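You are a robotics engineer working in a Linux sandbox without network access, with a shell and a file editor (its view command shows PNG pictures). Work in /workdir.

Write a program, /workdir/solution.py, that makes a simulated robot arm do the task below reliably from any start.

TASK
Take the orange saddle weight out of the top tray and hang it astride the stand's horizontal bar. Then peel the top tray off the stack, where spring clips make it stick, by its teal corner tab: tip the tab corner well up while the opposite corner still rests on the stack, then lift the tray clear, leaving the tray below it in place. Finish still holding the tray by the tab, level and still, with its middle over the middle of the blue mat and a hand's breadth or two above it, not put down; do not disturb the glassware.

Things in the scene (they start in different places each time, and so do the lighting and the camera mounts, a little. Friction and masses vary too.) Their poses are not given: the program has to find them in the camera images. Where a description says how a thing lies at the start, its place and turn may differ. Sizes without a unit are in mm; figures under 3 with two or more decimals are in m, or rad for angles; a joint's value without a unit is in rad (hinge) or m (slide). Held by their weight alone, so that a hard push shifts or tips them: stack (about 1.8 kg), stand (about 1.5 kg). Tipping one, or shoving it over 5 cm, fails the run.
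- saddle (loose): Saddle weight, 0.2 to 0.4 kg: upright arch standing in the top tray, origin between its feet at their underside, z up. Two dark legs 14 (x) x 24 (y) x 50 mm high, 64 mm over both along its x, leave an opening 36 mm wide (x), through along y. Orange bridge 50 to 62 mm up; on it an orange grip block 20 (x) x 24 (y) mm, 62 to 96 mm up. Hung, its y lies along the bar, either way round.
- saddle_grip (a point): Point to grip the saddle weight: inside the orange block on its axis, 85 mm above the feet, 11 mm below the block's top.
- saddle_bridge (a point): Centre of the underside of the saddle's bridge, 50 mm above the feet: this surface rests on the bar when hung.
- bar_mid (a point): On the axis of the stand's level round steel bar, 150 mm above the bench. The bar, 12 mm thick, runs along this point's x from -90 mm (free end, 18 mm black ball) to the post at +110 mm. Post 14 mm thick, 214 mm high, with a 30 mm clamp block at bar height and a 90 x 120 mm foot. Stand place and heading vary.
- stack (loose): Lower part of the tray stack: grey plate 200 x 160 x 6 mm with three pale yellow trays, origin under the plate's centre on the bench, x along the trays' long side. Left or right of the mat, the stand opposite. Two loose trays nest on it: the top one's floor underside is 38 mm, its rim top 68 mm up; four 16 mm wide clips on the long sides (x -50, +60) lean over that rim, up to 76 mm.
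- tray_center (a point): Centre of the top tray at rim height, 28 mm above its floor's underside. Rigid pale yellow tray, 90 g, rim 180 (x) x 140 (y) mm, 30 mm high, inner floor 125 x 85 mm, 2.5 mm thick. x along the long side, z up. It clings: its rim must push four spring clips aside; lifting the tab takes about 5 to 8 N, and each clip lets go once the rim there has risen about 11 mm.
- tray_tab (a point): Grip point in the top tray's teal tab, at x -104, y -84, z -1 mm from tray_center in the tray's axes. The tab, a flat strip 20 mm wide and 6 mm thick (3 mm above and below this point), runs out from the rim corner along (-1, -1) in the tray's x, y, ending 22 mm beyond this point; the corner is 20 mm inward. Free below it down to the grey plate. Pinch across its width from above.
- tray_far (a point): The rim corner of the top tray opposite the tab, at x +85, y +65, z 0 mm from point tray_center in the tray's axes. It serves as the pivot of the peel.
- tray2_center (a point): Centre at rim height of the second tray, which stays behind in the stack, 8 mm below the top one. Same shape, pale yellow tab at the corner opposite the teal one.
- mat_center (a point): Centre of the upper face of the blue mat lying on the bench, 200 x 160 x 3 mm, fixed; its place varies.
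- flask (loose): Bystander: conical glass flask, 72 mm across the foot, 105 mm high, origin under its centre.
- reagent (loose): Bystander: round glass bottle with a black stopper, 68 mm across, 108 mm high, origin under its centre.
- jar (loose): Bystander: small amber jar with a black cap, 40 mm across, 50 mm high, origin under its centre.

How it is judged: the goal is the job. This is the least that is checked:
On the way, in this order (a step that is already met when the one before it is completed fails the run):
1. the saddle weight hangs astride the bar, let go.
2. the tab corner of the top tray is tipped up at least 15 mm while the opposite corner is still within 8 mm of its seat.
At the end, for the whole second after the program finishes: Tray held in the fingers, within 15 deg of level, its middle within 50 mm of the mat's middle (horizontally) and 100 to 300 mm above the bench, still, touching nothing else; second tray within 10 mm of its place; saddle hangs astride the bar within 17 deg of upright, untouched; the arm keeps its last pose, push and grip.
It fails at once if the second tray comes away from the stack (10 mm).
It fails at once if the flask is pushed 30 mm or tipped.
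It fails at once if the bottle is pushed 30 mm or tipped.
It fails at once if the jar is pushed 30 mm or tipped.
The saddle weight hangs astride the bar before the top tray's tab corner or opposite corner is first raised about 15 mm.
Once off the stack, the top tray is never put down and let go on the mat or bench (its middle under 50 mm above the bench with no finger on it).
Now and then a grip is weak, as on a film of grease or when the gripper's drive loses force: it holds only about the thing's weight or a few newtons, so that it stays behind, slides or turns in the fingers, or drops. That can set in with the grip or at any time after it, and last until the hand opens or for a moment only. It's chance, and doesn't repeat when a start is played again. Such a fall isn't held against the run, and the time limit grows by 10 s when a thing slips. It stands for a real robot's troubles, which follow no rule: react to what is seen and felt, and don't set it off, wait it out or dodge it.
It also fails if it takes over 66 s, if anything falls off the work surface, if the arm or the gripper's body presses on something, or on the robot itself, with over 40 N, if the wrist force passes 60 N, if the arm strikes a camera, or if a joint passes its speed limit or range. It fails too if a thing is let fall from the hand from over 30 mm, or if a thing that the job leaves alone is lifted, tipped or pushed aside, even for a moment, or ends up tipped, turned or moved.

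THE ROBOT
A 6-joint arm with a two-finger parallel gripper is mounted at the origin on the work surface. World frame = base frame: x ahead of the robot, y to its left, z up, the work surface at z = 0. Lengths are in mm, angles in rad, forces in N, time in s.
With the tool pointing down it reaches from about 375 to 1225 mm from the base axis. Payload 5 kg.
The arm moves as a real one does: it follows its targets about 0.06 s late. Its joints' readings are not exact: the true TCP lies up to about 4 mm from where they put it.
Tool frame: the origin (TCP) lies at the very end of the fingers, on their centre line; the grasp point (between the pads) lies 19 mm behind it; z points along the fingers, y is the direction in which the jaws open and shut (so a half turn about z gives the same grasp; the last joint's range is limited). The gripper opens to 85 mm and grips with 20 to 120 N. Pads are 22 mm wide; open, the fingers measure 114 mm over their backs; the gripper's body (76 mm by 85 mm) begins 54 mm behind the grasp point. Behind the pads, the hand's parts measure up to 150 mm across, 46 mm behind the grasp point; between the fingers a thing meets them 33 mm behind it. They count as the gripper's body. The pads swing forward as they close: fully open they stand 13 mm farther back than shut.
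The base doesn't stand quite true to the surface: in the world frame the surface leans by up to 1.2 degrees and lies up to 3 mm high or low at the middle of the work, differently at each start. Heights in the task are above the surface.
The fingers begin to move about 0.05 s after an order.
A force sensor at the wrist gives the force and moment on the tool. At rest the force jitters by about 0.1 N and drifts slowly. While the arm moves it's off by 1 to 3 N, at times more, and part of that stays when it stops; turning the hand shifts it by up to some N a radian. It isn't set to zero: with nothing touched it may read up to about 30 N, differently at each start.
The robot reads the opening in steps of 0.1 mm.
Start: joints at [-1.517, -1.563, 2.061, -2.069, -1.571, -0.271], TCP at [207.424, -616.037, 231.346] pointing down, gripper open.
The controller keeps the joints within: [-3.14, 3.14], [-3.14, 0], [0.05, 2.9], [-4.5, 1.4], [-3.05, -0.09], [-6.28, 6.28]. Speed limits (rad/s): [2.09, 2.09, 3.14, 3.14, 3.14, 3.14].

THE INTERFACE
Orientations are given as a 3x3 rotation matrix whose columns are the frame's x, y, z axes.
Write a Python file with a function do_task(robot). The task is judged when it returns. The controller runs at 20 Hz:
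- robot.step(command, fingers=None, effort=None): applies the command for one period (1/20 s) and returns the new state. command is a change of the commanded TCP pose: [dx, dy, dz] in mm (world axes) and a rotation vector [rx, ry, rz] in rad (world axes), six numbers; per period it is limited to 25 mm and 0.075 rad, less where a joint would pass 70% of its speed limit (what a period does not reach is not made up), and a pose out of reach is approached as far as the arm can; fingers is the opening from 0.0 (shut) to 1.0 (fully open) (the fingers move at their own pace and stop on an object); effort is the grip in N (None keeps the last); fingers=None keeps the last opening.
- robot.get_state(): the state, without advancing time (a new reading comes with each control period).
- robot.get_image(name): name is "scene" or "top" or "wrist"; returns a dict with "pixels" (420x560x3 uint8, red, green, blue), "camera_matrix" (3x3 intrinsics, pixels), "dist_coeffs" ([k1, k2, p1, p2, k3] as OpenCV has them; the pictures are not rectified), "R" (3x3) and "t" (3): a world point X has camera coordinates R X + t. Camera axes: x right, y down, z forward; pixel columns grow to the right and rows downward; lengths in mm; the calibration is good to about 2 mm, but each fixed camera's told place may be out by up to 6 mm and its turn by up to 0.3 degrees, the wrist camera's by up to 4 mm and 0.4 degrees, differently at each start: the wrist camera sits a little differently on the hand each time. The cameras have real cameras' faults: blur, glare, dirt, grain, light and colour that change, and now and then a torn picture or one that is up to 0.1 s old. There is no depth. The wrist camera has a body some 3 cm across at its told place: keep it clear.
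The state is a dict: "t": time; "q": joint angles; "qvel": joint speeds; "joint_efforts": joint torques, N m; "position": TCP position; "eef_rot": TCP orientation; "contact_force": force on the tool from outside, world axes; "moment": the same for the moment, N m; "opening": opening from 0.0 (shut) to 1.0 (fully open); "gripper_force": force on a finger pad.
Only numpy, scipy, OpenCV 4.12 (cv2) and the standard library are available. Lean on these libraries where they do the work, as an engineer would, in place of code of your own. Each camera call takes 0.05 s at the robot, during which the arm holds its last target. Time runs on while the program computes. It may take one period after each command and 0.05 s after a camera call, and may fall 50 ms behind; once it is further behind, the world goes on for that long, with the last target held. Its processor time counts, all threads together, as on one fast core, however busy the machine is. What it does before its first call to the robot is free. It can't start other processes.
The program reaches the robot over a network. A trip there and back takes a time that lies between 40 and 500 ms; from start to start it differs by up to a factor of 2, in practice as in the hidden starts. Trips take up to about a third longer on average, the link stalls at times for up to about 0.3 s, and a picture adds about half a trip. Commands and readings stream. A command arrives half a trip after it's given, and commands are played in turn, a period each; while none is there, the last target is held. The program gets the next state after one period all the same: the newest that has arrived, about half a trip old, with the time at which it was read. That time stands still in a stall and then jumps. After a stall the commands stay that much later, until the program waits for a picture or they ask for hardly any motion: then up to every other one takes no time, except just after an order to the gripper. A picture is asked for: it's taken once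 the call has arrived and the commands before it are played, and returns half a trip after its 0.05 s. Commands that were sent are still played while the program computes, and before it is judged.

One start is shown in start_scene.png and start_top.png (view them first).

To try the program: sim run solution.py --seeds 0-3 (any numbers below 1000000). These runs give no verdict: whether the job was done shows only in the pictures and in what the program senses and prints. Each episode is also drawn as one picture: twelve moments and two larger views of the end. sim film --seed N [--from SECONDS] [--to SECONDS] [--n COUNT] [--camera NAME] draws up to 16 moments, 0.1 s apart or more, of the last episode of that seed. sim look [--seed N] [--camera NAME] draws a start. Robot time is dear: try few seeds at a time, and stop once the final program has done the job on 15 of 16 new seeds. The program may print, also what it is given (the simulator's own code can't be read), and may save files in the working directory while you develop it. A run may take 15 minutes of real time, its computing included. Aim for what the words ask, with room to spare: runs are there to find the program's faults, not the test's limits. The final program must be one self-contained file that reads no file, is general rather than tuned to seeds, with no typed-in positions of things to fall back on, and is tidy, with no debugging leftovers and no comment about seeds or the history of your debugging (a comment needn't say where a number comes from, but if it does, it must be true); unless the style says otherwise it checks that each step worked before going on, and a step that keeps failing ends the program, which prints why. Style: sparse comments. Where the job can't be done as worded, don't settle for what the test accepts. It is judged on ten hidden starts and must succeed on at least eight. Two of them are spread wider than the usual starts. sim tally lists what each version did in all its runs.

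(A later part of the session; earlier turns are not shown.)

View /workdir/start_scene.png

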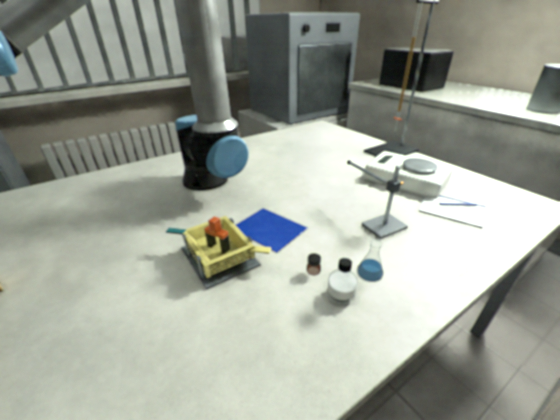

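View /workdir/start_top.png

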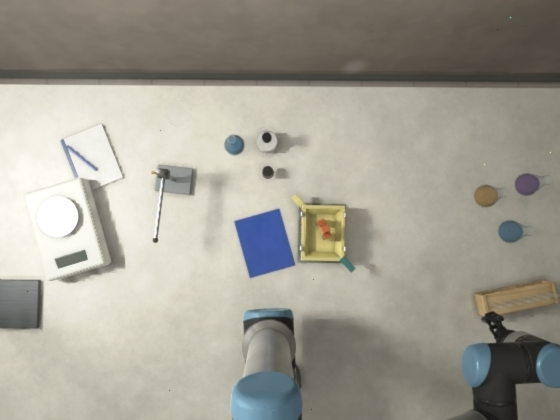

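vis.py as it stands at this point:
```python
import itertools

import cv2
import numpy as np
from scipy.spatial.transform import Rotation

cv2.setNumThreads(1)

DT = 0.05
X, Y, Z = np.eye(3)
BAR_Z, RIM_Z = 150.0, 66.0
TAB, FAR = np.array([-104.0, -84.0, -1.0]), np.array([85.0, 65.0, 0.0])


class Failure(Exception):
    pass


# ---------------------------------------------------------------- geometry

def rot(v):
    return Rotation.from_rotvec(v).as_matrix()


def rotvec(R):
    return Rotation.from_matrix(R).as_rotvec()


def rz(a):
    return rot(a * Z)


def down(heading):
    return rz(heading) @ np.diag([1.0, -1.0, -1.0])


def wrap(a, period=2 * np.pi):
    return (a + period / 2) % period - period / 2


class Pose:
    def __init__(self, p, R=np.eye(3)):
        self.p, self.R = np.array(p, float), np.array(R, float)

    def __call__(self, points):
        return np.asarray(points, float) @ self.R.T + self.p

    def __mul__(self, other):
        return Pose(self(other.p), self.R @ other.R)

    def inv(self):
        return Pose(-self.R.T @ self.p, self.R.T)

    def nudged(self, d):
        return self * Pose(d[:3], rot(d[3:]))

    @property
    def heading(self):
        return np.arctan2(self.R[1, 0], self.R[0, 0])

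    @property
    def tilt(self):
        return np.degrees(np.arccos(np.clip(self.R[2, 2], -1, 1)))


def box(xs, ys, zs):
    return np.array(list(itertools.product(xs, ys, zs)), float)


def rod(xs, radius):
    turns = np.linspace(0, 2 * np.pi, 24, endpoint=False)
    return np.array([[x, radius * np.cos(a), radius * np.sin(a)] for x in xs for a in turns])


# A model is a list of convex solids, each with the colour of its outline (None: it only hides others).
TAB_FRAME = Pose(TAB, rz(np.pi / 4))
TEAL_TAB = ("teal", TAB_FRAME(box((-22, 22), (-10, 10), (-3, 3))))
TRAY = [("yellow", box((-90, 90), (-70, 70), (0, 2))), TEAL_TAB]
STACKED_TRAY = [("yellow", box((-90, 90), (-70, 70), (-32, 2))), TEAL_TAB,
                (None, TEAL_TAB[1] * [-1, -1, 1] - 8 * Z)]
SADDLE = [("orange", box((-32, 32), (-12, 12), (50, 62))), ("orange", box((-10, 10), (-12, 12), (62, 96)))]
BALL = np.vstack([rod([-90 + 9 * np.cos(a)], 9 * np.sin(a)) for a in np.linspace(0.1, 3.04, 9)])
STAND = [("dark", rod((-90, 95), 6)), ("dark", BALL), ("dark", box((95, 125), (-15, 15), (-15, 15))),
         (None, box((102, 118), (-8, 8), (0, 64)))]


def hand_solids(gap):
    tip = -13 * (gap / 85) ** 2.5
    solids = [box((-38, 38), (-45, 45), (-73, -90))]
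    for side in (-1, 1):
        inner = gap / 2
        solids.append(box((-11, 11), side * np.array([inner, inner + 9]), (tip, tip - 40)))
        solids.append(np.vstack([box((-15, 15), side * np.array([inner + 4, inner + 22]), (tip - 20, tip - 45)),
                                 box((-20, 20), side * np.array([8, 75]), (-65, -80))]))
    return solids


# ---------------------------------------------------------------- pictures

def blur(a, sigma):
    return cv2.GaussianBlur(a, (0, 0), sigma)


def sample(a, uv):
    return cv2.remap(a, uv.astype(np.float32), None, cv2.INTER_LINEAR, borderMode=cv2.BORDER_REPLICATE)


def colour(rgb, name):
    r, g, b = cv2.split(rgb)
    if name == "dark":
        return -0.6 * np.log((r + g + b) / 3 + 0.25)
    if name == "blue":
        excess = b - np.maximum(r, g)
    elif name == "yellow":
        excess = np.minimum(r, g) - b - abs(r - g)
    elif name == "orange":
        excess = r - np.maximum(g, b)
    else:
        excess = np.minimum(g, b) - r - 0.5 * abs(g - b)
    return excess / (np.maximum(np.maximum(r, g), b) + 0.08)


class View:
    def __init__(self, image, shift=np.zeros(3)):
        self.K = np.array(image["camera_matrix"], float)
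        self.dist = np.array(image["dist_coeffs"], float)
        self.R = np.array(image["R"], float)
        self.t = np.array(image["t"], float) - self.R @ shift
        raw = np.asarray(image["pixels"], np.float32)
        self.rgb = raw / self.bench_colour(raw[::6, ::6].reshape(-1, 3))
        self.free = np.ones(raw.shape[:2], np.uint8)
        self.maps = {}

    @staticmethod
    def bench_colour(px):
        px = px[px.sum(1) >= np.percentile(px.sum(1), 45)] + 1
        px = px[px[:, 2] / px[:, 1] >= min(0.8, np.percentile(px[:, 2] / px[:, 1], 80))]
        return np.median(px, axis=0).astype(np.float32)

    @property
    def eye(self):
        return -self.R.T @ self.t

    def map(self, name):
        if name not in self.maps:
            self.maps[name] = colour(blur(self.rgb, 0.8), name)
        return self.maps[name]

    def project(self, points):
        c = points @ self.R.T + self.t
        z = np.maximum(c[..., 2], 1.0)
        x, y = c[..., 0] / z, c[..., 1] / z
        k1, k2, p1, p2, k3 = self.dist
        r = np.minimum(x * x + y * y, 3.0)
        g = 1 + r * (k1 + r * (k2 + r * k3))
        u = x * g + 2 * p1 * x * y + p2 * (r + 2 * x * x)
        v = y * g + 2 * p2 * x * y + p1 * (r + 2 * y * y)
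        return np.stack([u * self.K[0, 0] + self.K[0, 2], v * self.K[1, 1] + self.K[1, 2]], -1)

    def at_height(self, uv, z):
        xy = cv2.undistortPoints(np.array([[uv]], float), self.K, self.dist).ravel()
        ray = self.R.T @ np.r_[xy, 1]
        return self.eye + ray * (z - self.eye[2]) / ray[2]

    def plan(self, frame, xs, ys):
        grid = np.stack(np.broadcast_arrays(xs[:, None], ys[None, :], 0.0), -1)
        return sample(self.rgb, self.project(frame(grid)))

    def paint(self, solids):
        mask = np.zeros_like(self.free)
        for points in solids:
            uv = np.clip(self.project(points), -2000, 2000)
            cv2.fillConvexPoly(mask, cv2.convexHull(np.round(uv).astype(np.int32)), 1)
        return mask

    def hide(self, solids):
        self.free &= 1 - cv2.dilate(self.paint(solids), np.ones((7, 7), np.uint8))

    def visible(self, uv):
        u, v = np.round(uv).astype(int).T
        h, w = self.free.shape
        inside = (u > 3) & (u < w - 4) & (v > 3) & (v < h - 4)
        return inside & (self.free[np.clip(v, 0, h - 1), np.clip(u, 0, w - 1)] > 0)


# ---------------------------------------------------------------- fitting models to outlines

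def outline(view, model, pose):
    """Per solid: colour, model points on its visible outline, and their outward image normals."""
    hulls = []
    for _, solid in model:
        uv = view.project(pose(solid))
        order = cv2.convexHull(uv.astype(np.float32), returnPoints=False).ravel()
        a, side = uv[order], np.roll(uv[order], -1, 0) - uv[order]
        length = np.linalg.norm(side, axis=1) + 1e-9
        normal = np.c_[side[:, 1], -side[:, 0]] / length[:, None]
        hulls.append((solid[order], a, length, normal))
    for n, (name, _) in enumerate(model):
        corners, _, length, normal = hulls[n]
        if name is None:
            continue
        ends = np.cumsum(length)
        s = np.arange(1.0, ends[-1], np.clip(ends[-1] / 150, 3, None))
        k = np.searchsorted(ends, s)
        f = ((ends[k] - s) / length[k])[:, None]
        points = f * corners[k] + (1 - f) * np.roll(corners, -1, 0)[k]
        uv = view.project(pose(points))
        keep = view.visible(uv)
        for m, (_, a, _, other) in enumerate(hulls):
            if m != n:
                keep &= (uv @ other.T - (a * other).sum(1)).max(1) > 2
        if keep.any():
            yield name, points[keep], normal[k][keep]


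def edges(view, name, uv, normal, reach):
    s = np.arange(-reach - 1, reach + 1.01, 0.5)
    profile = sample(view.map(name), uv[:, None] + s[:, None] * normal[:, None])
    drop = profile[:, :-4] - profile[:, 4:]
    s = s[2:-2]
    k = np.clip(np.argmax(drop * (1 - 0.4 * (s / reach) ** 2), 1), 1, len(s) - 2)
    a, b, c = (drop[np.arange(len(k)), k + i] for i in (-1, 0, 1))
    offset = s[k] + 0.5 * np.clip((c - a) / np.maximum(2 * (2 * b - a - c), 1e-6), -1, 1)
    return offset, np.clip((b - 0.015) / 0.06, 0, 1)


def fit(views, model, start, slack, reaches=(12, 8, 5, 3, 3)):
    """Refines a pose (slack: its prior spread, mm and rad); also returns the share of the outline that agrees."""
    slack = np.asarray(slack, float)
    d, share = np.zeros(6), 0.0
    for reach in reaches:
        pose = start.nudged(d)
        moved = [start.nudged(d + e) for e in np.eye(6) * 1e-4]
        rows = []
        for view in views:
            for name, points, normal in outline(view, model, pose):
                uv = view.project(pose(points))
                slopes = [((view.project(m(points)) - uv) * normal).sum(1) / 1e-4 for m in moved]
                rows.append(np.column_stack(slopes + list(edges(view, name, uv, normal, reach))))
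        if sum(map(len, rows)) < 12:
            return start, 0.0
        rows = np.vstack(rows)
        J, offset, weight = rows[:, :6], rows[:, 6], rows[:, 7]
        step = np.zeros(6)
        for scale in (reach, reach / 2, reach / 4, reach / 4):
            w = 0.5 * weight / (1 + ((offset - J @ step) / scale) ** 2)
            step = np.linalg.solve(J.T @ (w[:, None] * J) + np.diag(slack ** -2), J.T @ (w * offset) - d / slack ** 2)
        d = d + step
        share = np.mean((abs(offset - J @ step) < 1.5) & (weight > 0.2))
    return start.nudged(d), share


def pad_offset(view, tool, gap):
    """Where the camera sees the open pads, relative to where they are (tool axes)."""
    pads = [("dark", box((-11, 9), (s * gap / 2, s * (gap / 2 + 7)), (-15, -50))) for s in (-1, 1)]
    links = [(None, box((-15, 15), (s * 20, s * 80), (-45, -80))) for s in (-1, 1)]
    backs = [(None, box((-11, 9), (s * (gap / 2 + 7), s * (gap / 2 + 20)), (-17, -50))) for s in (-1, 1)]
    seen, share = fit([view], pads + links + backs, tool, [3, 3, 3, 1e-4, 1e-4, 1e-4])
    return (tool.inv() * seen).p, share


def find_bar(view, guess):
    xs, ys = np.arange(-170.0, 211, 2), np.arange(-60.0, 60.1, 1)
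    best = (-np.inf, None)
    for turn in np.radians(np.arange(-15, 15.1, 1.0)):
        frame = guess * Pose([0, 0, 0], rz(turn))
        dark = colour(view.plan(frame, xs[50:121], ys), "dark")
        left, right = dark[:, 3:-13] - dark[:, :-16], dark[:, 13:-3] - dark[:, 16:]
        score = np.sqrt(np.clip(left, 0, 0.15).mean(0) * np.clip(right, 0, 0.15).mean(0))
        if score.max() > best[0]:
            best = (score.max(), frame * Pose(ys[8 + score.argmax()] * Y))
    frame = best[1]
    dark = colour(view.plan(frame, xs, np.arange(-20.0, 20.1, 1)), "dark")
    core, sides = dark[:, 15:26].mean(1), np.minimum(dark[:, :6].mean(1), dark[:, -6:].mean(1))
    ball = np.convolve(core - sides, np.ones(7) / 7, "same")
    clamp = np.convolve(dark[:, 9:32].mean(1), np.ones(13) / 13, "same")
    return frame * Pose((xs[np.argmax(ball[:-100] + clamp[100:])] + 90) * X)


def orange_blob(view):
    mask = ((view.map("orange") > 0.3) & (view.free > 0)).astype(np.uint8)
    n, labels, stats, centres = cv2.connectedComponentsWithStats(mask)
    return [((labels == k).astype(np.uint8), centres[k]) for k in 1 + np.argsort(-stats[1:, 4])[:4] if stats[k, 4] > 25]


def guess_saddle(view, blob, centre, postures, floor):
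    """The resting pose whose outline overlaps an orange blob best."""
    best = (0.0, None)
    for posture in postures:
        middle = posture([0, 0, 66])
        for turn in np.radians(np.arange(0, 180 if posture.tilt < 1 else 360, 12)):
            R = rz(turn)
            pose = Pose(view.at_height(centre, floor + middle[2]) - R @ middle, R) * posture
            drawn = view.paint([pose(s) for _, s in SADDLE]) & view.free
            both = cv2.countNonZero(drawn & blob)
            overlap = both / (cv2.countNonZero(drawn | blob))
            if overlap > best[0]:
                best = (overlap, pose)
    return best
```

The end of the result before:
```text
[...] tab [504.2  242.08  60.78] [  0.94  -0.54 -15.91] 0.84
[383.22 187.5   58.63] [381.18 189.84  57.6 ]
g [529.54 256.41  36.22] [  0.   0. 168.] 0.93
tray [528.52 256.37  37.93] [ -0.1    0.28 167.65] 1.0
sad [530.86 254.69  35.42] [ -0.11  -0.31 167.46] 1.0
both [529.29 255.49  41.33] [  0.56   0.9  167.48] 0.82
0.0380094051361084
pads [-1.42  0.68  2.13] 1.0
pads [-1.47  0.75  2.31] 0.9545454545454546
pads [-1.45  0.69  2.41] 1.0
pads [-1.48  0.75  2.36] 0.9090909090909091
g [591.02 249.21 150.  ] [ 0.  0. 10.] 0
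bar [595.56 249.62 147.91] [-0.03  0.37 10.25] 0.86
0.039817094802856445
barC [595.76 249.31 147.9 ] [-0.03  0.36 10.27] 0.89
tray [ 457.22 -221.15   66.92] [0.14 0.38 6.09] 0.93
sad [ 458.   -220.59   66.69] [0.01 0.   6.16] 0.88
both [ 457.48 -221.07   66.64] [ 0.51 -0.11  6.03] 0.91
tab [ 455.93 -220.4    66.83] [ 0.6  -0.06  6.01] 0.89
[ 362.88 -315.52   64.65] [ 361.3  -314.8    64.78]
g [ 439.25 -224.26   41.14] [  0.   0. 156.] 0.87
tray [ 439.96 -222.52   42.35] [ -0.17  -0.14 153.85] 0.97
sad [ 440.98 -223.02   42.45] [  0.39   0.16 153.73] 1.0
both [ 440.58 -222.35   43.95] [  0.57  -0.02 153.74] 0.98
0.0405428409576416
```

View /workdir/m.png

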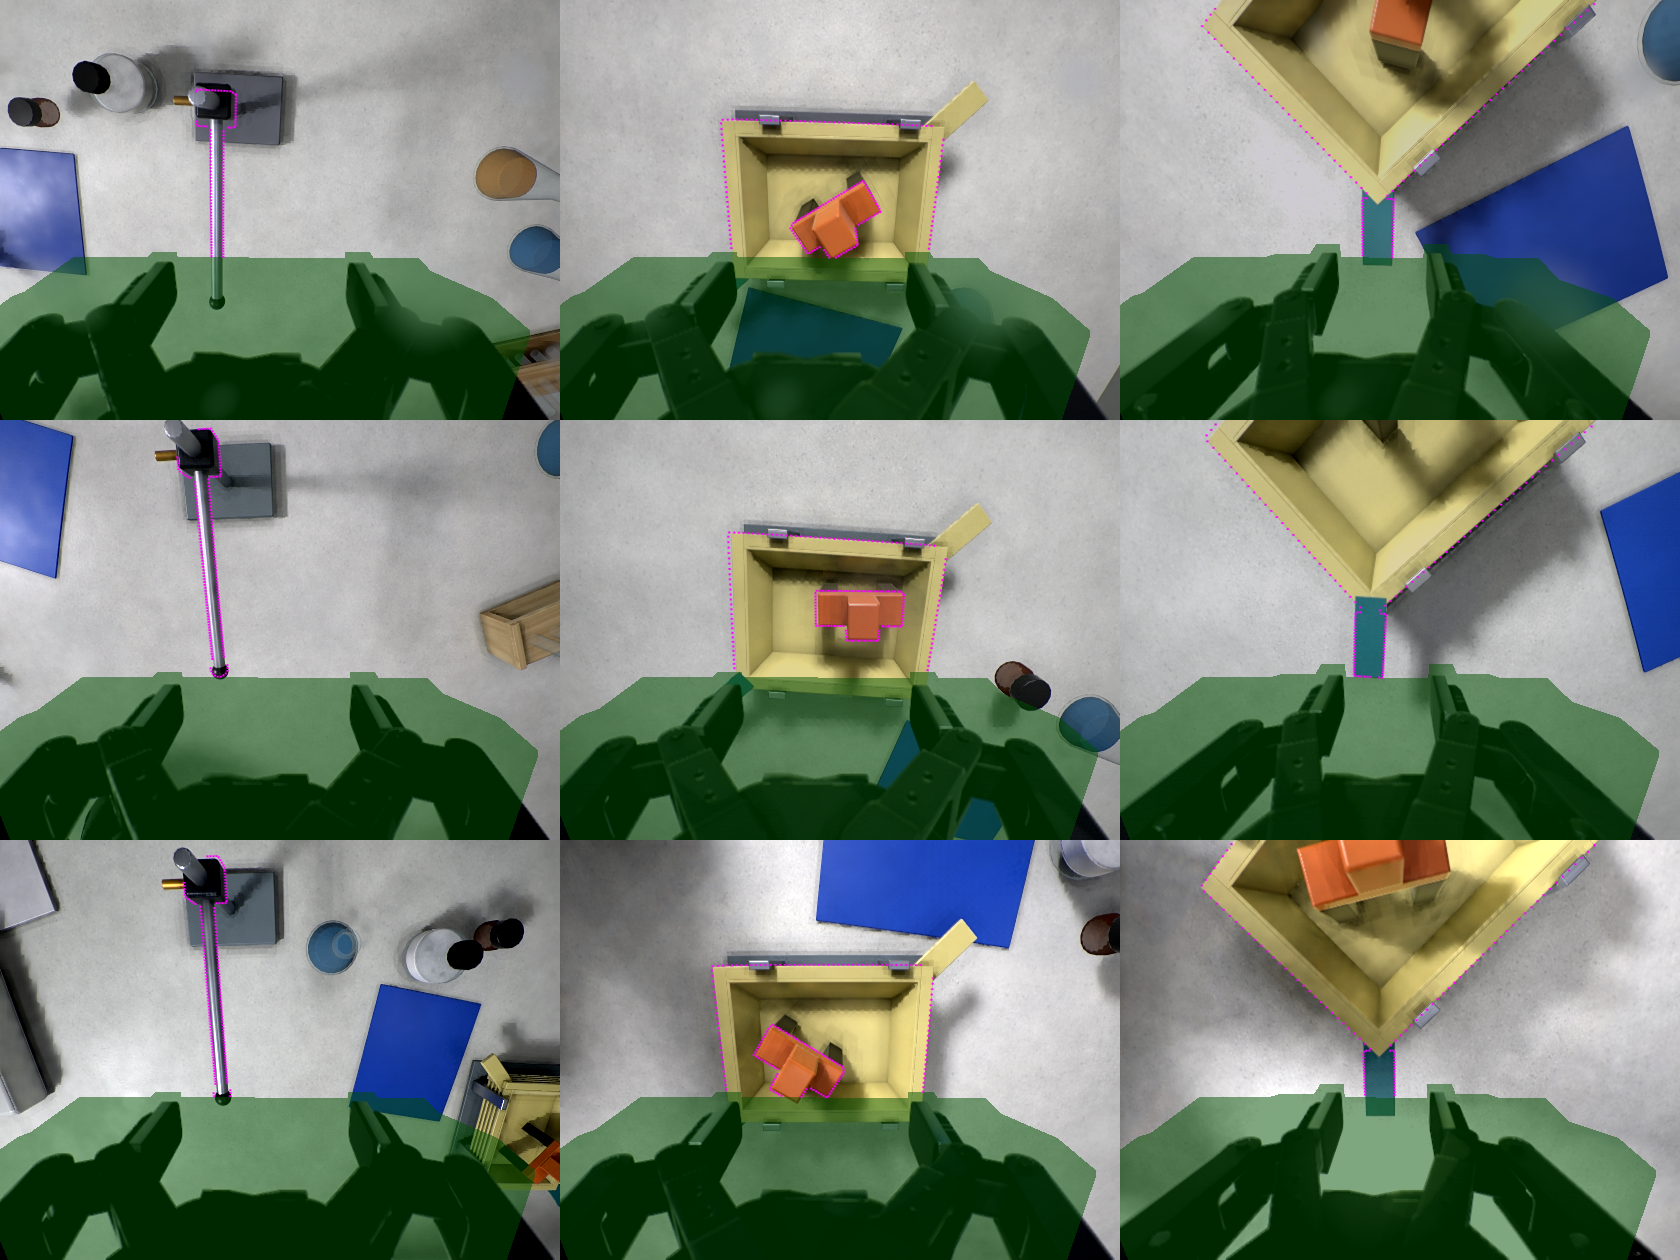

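```bash
cd /workdir; python3 - <<'E'
s=open('vis.py').read()
a=s.index('def hand_solids');b=s.index('# ---------------------------------------------------------------- pictures')
s=s[:a]+'''def hand_solids(gap):
    tip, inner = -2 - 13 * (gap / 85) ** 2.5, gap / 2
    solids = [box((-10, 10), (-45, 45), (-73, -90))]
    for side in (-1, 1):
        solids.append(box((-11, 9), (side * inner, side * (inner + 8)), (tip, tip - 38)))
        solids.append(box((-8, 8), (side * (inner + 6), side * (inner + 15)), (tip - 14, tip - 40)))
        solids.append(np.vstack([box((-12, 14), (side * (inner + 3), side * (inner + 36)), (tip - 38, tip - 48)),
                                 box((-15, 12), (side * 10, side * 72), (-85, -95))]))
    return solids


'''+s[b:]
open('vis.py','w').write(s)
E
sed -i 's/off\*\[0,1,0\]/off/' t2.py; python3 t2.py | grep -v pads
```

View /workdir/m.png

```text
g [ 590.18 -322.97  150.  ] [ 0.  0. -3.] 0
bar [ 592.94 -322.76  151.25] [-0.01 -0.22 -3.33] 0.64
0.04454755783081055
barC [ 593.41 -322.73  151.31] [-0.01 -0.23 -3.39] 0.79
tray [544.84 230.35  67.17] [ 0.19 -0.18 10.27] 0.94
sad [545.67 231.71  67.97] [-0.82 -0.12 10.5 ] 0.92
both [545.29 230.46  67.47] [ 0.33 -0.04 10.19] 0.92
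tab [544.6  231.06  66.89] [ 0.44 -0.08 10.21] 0.9
[457.79 129.39  65.87] [457.13 129.97  65.05]
g [550.28 233.77  41.97] [ 0.  0. 48.] 0.86
tray [548.82 232.44  41.87] [-0.06 -0.03 43.46] 1.0
sad [548.99 233.17  42.83] [ 0.6   0.07 43.61] 0.99
both [549.03 232.95  43.53] [ 0.14  0.02 43.63] 1.0
0.04125690460205078
g [ 429.68 -318.85  150.  ] [  0.   0. -10.] 0
bar [ 434.46 -319.52  150.03] [ -0.     0.02 -10.14] 0.73
0.0418856143951416
barC [ 434.54 -319.64  150.09] [  0.     0.04 -10.09] 0.79
tray [506.83 242.62  61.98] [  0.01  -0.58 -15.8 ] 0.92
sad [508.51 243.46  63.15] [ -0.98   0.01 -15.57] 0.91
both [507.39 242.5   62.52] [  0.09  -0.5  -15.85] 0.84
tab [506.35 243.87  61.27] [  0.11  -0.65 -15.83] 0.86
[384.42 190.09  60.41] [383.41 191.41  58.86]
g [532.1  258.14  37.02] [  0.   0. 168.] 0.93
tray [531.1  258.12  39.35] [ -0.09   0.25 167.59] 1.0
sad [531.53 257.76  37.33] [ -0.13  -0.34 167.46] 1.0
both [531.26 257.89  39.31] [ -0.06   0.25 167.46] 0.98
0.04097104072570801
g [591.12 248.14 150.  ] [ 0.  0. 11.] 0
bar [595.4  249.54 150.28] [-0.05  0.46 10.25] 0.86
0.04637861251831055
barC [594.98 249.1  150.36] [-0.05  0.47 10.29] 0.9
tray [ 457.99 -220.09   69.07] [0.64 0.05 5.99] 0.94
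sad [ 457.85 -219.26   69.19] [-0.14 -0.09  6.16] 0.91
both [ 457.99 -219.94   69.12] [0.63 0.03 6.01] 0.94
tab [ 456.85 -219.36   68.86] [0.72 0.03 6.  ] 0.91
[ 363.35 -314.36   67.2 ] [ 362.2  -313.75   66.81]
g [ 440.23 -223.1    43.62] [  0.   0. 156.] 0.87
tray [ 440.89 -221.41   44.62] [ -0.16  -0.13 153.88] 0.97
sad [ 440.82 -221.67   44.53] [  0.41   0.27 153.79] 1.0
both [ 440.78 -221.47   45.05] [  0.36   0.2  153.74] 0.98
0.03870105743408203
```

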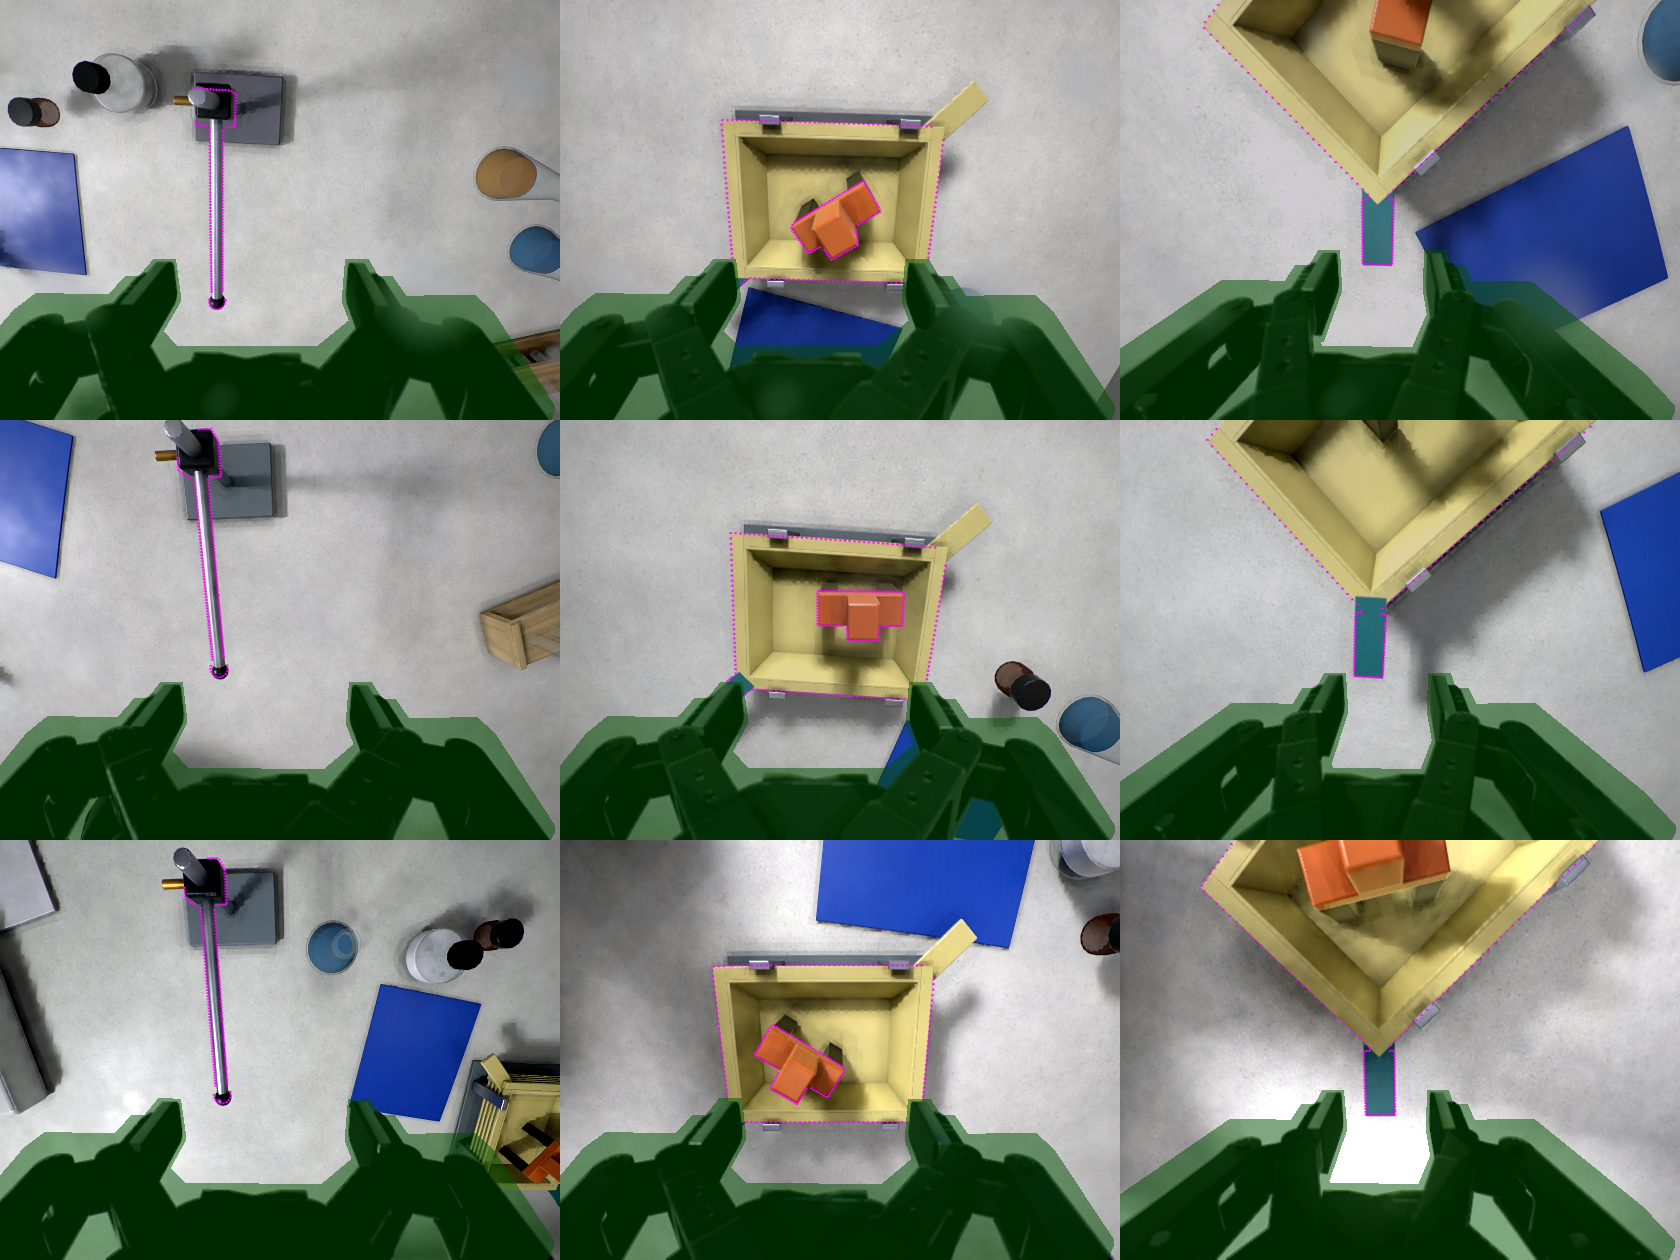

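```bash
cd /workdir; cat > coarse.py <<'E'


# ---------------------------------------------------------------- rough places from the top camera

CELL = 4.0
GRID_X, GRID_Y = np.arange(260.0, 980, CELL), np.arange(-640.0, 640, CELL)


def top_plan(view, z):
    return view.plan(Pose(z * Z), GRID_X, GRID_Y)


def match(a, heading, boxes):
    """Correlates a plan with weighted rectangles (x, y, half length, half width, weight)."""
    half = int(max(np.hypot(abs(b[0]) + b[2], abs(b[1]) + b[3]) for b in boxes) / CELL) + 1
    i, j = np.mgrid[-half:half + 1, -half:half + 1] * CELL
    x, y = i * np.cos(heading) + j * np.sin(heading), j * np.cos(heading) - i * np.sin(heading)
    kernel = np.zeros(x.shape, np.float32)
    for cx, cy, hx, hy, weight in boxes:
        m = np.clip((hx - abs(x - cx)) / CELL + 0.5, 0, 1) * np.clip((hy - abs(y - cy)) / CELL + 0.5, 0, 1)
        kernel += weight * m / m.sum()
    return cv2.filter2D(a, -1, kernel, borderType=cv2.BORDER_REPLICATE)


def peaks(scores, turns, z, count=1):
    scores, found = np.array(scores), []
    for _ in range(count):
        k, i, j = np.unravel_index(np.argmax(scores), scores.shape)
        found.append((Pose([GRID_X[i], GRID_Y[j], z], rz(turns[k])), scores[k, i, j]))
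        scores[:, max(i - 20, 0):i + 21, max(j - 10, 0):j + 11] = -np.inf
    return found


def find_mat(top):
    blue = np.clip(colour(blur(top_plan(top, 3), 1), "blue"), 0, 0.25)
    turns = np.radians(np.arange(0, 180, 10))
    return peaks([match(blue, a, [(0, 0, 100, 80, 1)]) for a in turns], turns, 3)[0]


def find_trays(top, z, count=1):
    yellow = np.clip(colour(blur(top_plan(top, z), 0.8), "yellow"), 0, 0.15)
    turns = np.radians(np.arange(-90, 90, 6))
    return peaks([match(yellow, a, [(0, 0, 90, 70, 2), (0, 0, 110, 90, -1.2)]) for a in turns], turns, z, count)


def find_stands(top):
    level = np.log(top_plan(top, BAR_Z).mean(-1) + 0.05)
    ball = np.clip(blur(cv2.morphologyEx(level, cv2.MORPH_BLACKHAT, np.ones((7, 7), np.uint8)), 1), 0, 0.7)
    low = top_plan(top, 8)
    grey = np.log(low.mean(-1) + 0.05)
    foot = np.clip(cv2.morphologyEx(blur(grey, 1.5), cv2.MORPH_CLOSE, np.ones((43, 43), np.uint8)) - grey, 0, 0.5)
    foot[np.maximum(colour(blur(low, 1), "blue"), colour(blur(low, 1), "yellow")) > 0.17] = 0
    gx, gy = np.gradient(blur(level, 0.6))
    turns, scores = np.radians(np.arange(-60, 61, 3)), []
    for a in turns:
        across, along = abs(gy * np.cos(a) - gx * np.sin(a)), abs(gx * np.cos(a) + gy * np.sin(a))
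        edge = np.clip(across - along, 0, 0.1).astype(np.float32)
        bar = match(edge, a, [(-25, 0, 55, 8, 1), (-25, 20, 55, 6, -0.7), (-25, -20, 55, 6, -0.7)])
        end = match(ball, a, [(-90, 0, 4, 4, 1)])
        base = match(foot, a, [(110, 0, 45, 60, 1.8), (110, 0, 60, 75, -1.2)])
        scores.append(np.maximum(bar, 0) * (0.15 + end) * (0.03 + np.maximum(base, 0)))
    return [pose for pose, _ in peaks(scores, turns, BAR_Z, 3)]
E
cat > task.py <<'E'


# ---------------------------------------------------------------- the arm

class Arm:
    def __init__(self, robot):
        self.robot = robot
        self.state = robot.get_state()
        self.pose = Pose(self.state["position"], self.state["eef_rot"])
        first = View(robot.get_image("wrist"))
        self.mount = self.pose.inv() * Pose(first.eye, first.R.T)
        self.camera_shift = np.zeros(3)

    @property
    def gap(self):
        return 85 * self.state["opening"]

    @property
    def force(self):
        return np.array(self.state["contact_force"], float)

    def step(self, pose=None, **grip):
        pose = pose or self.pose
        self.state = self.robot.step(np.r_[pose.p - self.pose.p, rotvec(pose.R @ self.pose.R.T)], **grip)
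        self.pose = pose

    def wait(self, seconds):
        forces = []
        for _ in range(round(seconds / DT)):
            self.step()
            forces.append(self.force)
        return np.mean(forces[-3:], axis=0)

    def set_gap(self, gap, effort=None):
        self.step(fingers=gap / 85, effort=effort)

    def move(self, goal, speed=420.0, spin=1.2, accel=1200.0, about=None, stop=None):
        start = self.pose
        about = np.zeros(3) if about is None else start.inv()(about)
        d, w = goal(about) - start(about), rotvec(goal.R @ start.R.T)
        length = max(np.linalg.norm(d), np.linalg.norm(w) * speed / spin, 1e-3)
        ramp = min(speed / accel, np.sqrt(length / accel))
        n = int(np.ceil((length / (accel * ramp) + ramp) / DT))
        t = (np.arange(n) + 0.5) * DT
        v = np.minimum(np.minimum(t, n * DT - t) / ramp, 1)
        for s in np.cumsum(v) / v.sum():
            R = rot(s * w) @ start.R
            self.step(Pose(start(about) + s * d - R @ about, R))
            if stop and stop():
                return False
        return True

    def shift(self, d, **how):
        return self.move(Pose(self.pose.p + d, self.pose.R), **how)

    def close(self, effort):
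        self.set_gap(0, effort)
        gaps = []
        for _ in range(40):
            self.step()
            gaps.append((self.state["t"], self.gap))
            if len(gaps) > 5 and gaps[-1][0] - gaps[-4][0] > 0.1 and gaps[-4][1] - self.gap < 0.25 and self.gap < 32:
                break

    def look(self, settle=0.2):
        if settle:
            self.wait(settle)
        image = self.robot.get_image("wrist")
        self.state = self.robot.get_state()
        R = np.array(image["R"], float)
        tool = Pose(-R.T @ np.array(image["t"], float), R.T) * self.mount.inv()
        view = View(image, tool.R @ self.camera_shift)
        view.tool = tool
        view.hand = [tool(s) for s in hand_solids(self.gap)]
        view.hide(view.hand)
        return view


def P(n, p, s=0):
    print(n, np.round(p.p, 1), np.round(np.degrees(rotvec(p.R)), 1), round(s, 2))


def do_task(robot):
    arm = Arm(robot)
    top = View(robot.get_image("top"))
    mat = find_mat(top)[0]
    tray = find_trays(top, RIM_Z)[0][0]
    bar = find_stands(top)[0]
    arm.shift(60 * Z)
    arm.move(Pose(bar([-20, 45, 140]), down(bar.heading)))
    v = arm.look()
    v.free[:] = 1
    off, sh = pad_offset(v, v.tool, 85)
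    print(off, sh)
    arm.camera_shift = -off
    v1 = arm.look(0)
    bar = find_bar(v1, bar)
    arm.move(Pose(bar([-20, -45, 140]), down(bar.heading)))
    bar, sh = fit([v1, arm.look()], STAND, bar, [10, 5, 6, 1e-3, .012, .05], (6, 4, 3, 3)); P('bar', bar, sh)
    arm.move(Pose(tray([-20, -20, 200]), down(tray.heading + np.pi / 4)))
    arm.shift(-70 * Z)
    v1 = arm.look()
    tray, sh = fit([v1], STACKED_TRAY, tray, [20, 20, 6, .012, .012, .2], (25, 15, 8, 5, 3, 3)); P('tray', tray, sh)
    ov, sad = guess_saddle(v1, *orange_blob(v1)[0], [Pose([0, 0, 0])], tray.p[2] - 25.5)
    sad, sh = fit([v1], SADDLE, sad, [10, 10, 2, .012, .012, .3]); P('sad', sad, sh)
    h = wrap(sad.heading + np.pi / 2 - arm.pose.heading, np.pi) + arm.pose.heading
    sad = Pose(sad.p, rz(h - np.pi / 2))
    arm.set_gap(50)
    arm.move(Pose(sad([0, 0, 120]), down(h)))
    sad, sh = fit([arm.look()], SADDLE, sad, [5, 5, 1, .01, .01, .1]); P('sad', sad, sh)
    arm.move(Pose(sad([0, 0, 68]), down(sad.heading + np.pi / 2)), speed=100)
    arm.wait(.2)
    arm.close(80)
    arm.shift(25 * Z, speed=100)
    v = arm.look()
    held = Pose([0, 0, 68], down(np.pi / 2)).inv()
    s, sh = fit([v], SADDLE, v.tool * held, [2, 4, 4, .1, .02, .02]); held = v.tool.inv() * s; P('held', held, sh)
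    arm.move(Pose([*arm.pose.p[:2], 260], arm.pose.R))
    arm.move(Pose(bar([20, 0, 110]), down(bar.heading)))
    arm.move(Pose(bar([20, 0, 90]), down(bar.heading)))
    v = arm.look()
    s, sh = fit([v], SADDLE, v.tool * held, [2, 4, 4, .1, .02, .02]); held = v.tool.inv() * s; P('held', held, sh)
    v.hide([s(box((-32, 32), (-12, 12), (0, 96)))])
    bar, sh = fit([v], STAND, bar, [3, 5, .3, 1e-3, .003, .01], (5, 3, 3)); P('bar', bar, sh)
    def over(dz):
        R = down(bar.heading)
        return Pose(bar([20, 0, 6 + dz]) - R @ held([0, 0, 50]), R)
    arm.move(over(6), speed=100)
    v = arm.look()
    s, sh = fit([v], SADDLE, v.tool * held, [2, 4, 4, .1, .02, .02]); held = v.tool.inv() * s; P('held', held, sh)
    v.hide([s(box((-32, 32), (-12, 12), (0, 96)))])
    bar, sh = fit([v], STAND, bar, [3, 5, .3, 1e-3, .003, .01], (5, 3, 3)); P('bar', bar, sh)
    arm.move(over(5), speed=30)
    f0 = arm.wait(.3)
    arm.move(over(-5), speed=5, stop=lambda: arm.force[2] - f0[2] > 1.5)
    print('touch', arm.state['position'][2] - over(0).p[2], arm.pose.p[2] - over(0).p[2], arm.wait(.3) - f0)
    s = arm.pose * held
    arm.set_gap(50, 20)
    arm.wait(.6)
    arm.look(0)
    arm.shift(60 * Z, speed=150)
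    s, sh = fit([arm.look()], SADDLE, s, [5, 5, 3, .05, .2, .1]); P('hung', bar.inv() * s, sh)
    arm.shift(30 * Z)
    tab = tray * TAB_FRAME
    arm.move(Pose(tab([0, 0, 195]), down(tab.heading)))
    arm.move(Pose(tab([0, 0, 45]), down(tab.heading)))
    tray, sh = fit([arm.look()], STACKED_TRAY, tray, [5, 5, 1, .005, .005, .05]); P('tray', tray, sh)
    tab = tray * TAB_FRAME
    arm.move(tab * Pose([0, 0, -17], down(0)), speed=120)
    arm.wait(.2)
    arm.close(120)
    held = arm.pose.inv() * tray
    def see(n):
        v = arm.look()
        s, sh = fit([v], TRAY, v.tool * held, [2, 2, 3, .1, .1, .02]); P(n, s, sh); P('  in hand', held.inv() * v.tool.inv() * s); print('  far', s(FAR) - tray(FAR), 'tab', s(TAB) - tray(TAB))
    see('gripped')
    pivot = tray(FAR)
    axis = arm.pose.R[:, 1] * -1
    R = rot(axis * np.radians(13))
    arm.move(Pose(pivot + R @ (arm.pose.p - pivot), R @ arm.pose.R), about=pivot, spin=.12)
    see('tipped')
    arm.shift(30 * Z, speed=25)
    see('lifted')
    arm.shift(80 * Z, speed=150)
    arm.move(Pose([*mat.p[:2], 180], rz(tray.heading)) * held.inv(), speed=250)
    see('end')
    robot.get_image('scene'); robot.get_image('top')
E
cat > rec.py <<'E'

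_task = do_task
def do_task(robot):
    import pickle, time, traceback
    class Rec:
        log = []; pics = []
        def get_state(s): return robot.get_state()
        def step(s, c, fingers=None, effort=None):
            st = robot.step(c, fingers=fingers, effort=effort); s.log.append((np.array(c), fingers, st)); return st
        def get_image(s, n):
            im = robot.get_image(n); st = robot.get_state(); s.pics.append((f"{n}{st['t']:.1f}", im, st)); return im
    r = Rec()
    try: _task(WRAP(r) if 'WRAP' in globals() else r)
    except Exception: print(traceback.format_exc())
    pickle.dump(r.pics, open('/workdir/d/last_pics.pkl', 'wb')); pickle.dump(r.log, open('/workdir/d/last_log.pkl', 'wb'))
E
cat > go.sh <<'E'
cat vis.py coarse.py task.py > solution.py; cat solution.py $INJ rec.py > dev.py
for s in "$@"; do sim run dev.py --seeds $s; mv d/last_pics.pkl d/pics_$s$TAG.pkl; mv d/last_log.pkl d/log_$s$TAG.pkl; done
E
cat > log.py <<'E'
import pickle,sys,numpy as np
np.set_printoptions(precision=2,suppress=True,linewidth=200)
L=pickle.load(open(f'd/log_{sys.argv[1]}.pkl','rb'));a,b=map(float,sys.argv[2:4]);k=int(sys.argv[4]) if len(sys.argv)>4 else 1
for c,f,s in [l for l in L if a<=l[2]['t']<=b][::k]: print(f"{s['t']:.2f}",f"dz{c[2]:.1f}",f,s['position'].round(1),s['contact_force'],s['moment'],round(s['opening']*85,1),round(s['gripper_force'],1))
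E
bash go.sh 1
```

```text
seed 1: ran (32.93 s, 0.55 s of it while the program computed)
  peaks (forces smoothed over 0.04 s; joint_speed as a share of its limit): {'wrist_N': 5.5, 'joint_speed': 0.52}
  printed:
    [-1.55874257 -2.40743828  0.36467708] 1.0
    bar [600.7 335.7 151.6] [ 0.   0.7 -1.9] 0.87
    tray [ 600.7 -184.    68.5] [ 0.2 -0.  16.4] 0.95
    sad [ 598.9 -187.9   42. ] [ 0.4  0.3 36.7] 1.0
    sad [ 599.8 -188.1   42.2] [ 0.3  0.4 36.4] 1.0
    held [-0.8  0.1 68.2] [127.1 127.1   0.3] 0.99
    held [ 0.1 -0.3 68.8] [-127.3 -126.9    0.6] 1.0
    bar [600.9 335.  151.7] [ 0.   0.7 -2. ] 0.78
    held [ 0.7 -0.2 68.9] [-127.  -126.6    1.4] 0.97
    bar [601.5 334.9 151.7] [ 0.   0.7 -2.1] 0.72
    touch -0.7967595895690067 -1.0974710746779976 [-1.39028764 -0.31057939  6.16595193]
    hung [ 21.2   0.1 -44.8] [  0.8  -0.8 -90.2] 0.98
    tray [ 600.5 -183.9   68.6] [ 0.5 -0.1 16.1] 0.93
    gripped [ 599.5 -184.    68. ] [-0.2 -1.1 16.3] 0.92
      in hand [-1.1  0.3 -0.7] [-0.8 -0.9  0.2] 0
      far [-1.26301713  0.1041111  -0.07690674] tab [-0.54843709 -0.39176429 -0.99608942]
    tipped [ 600.9 -182.4   92.1] [-11.6   5.4  16.5] 0.89
      in hand [-1.  -0.2 -0.7] [-2.  -2.1  0.1] 0
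      far [-0.96047707 -0.39370865  0.48262769] tab [ 2.17440263  3.65128362 52.55228596]
    lifted [ 600.9 -181.8  120.4] [-11.3   7.3  16.4] 0.91
      in hand [-0.5  0.4 -2. ] [-1.4 -0.3  0.2] 0
      far [-1.25175689 -0.18946544 26.7680516 ] tab [ 2.47657959  4.68960261 83.4873171 ]
    end [543.3  96.5 177.5] [-1.2 -0.  16.3] 0.91
      in hand [-0.4  0.5 -2.4] [-1.2  0.1  0.2] 0
      far [-57.47465003 280.59614783 106.64907097] tab [-56.69087624 280.0370449  111.99122481]
seed 1 drawn, picture: /workdir/pics/film_5_1.png
1 run
```

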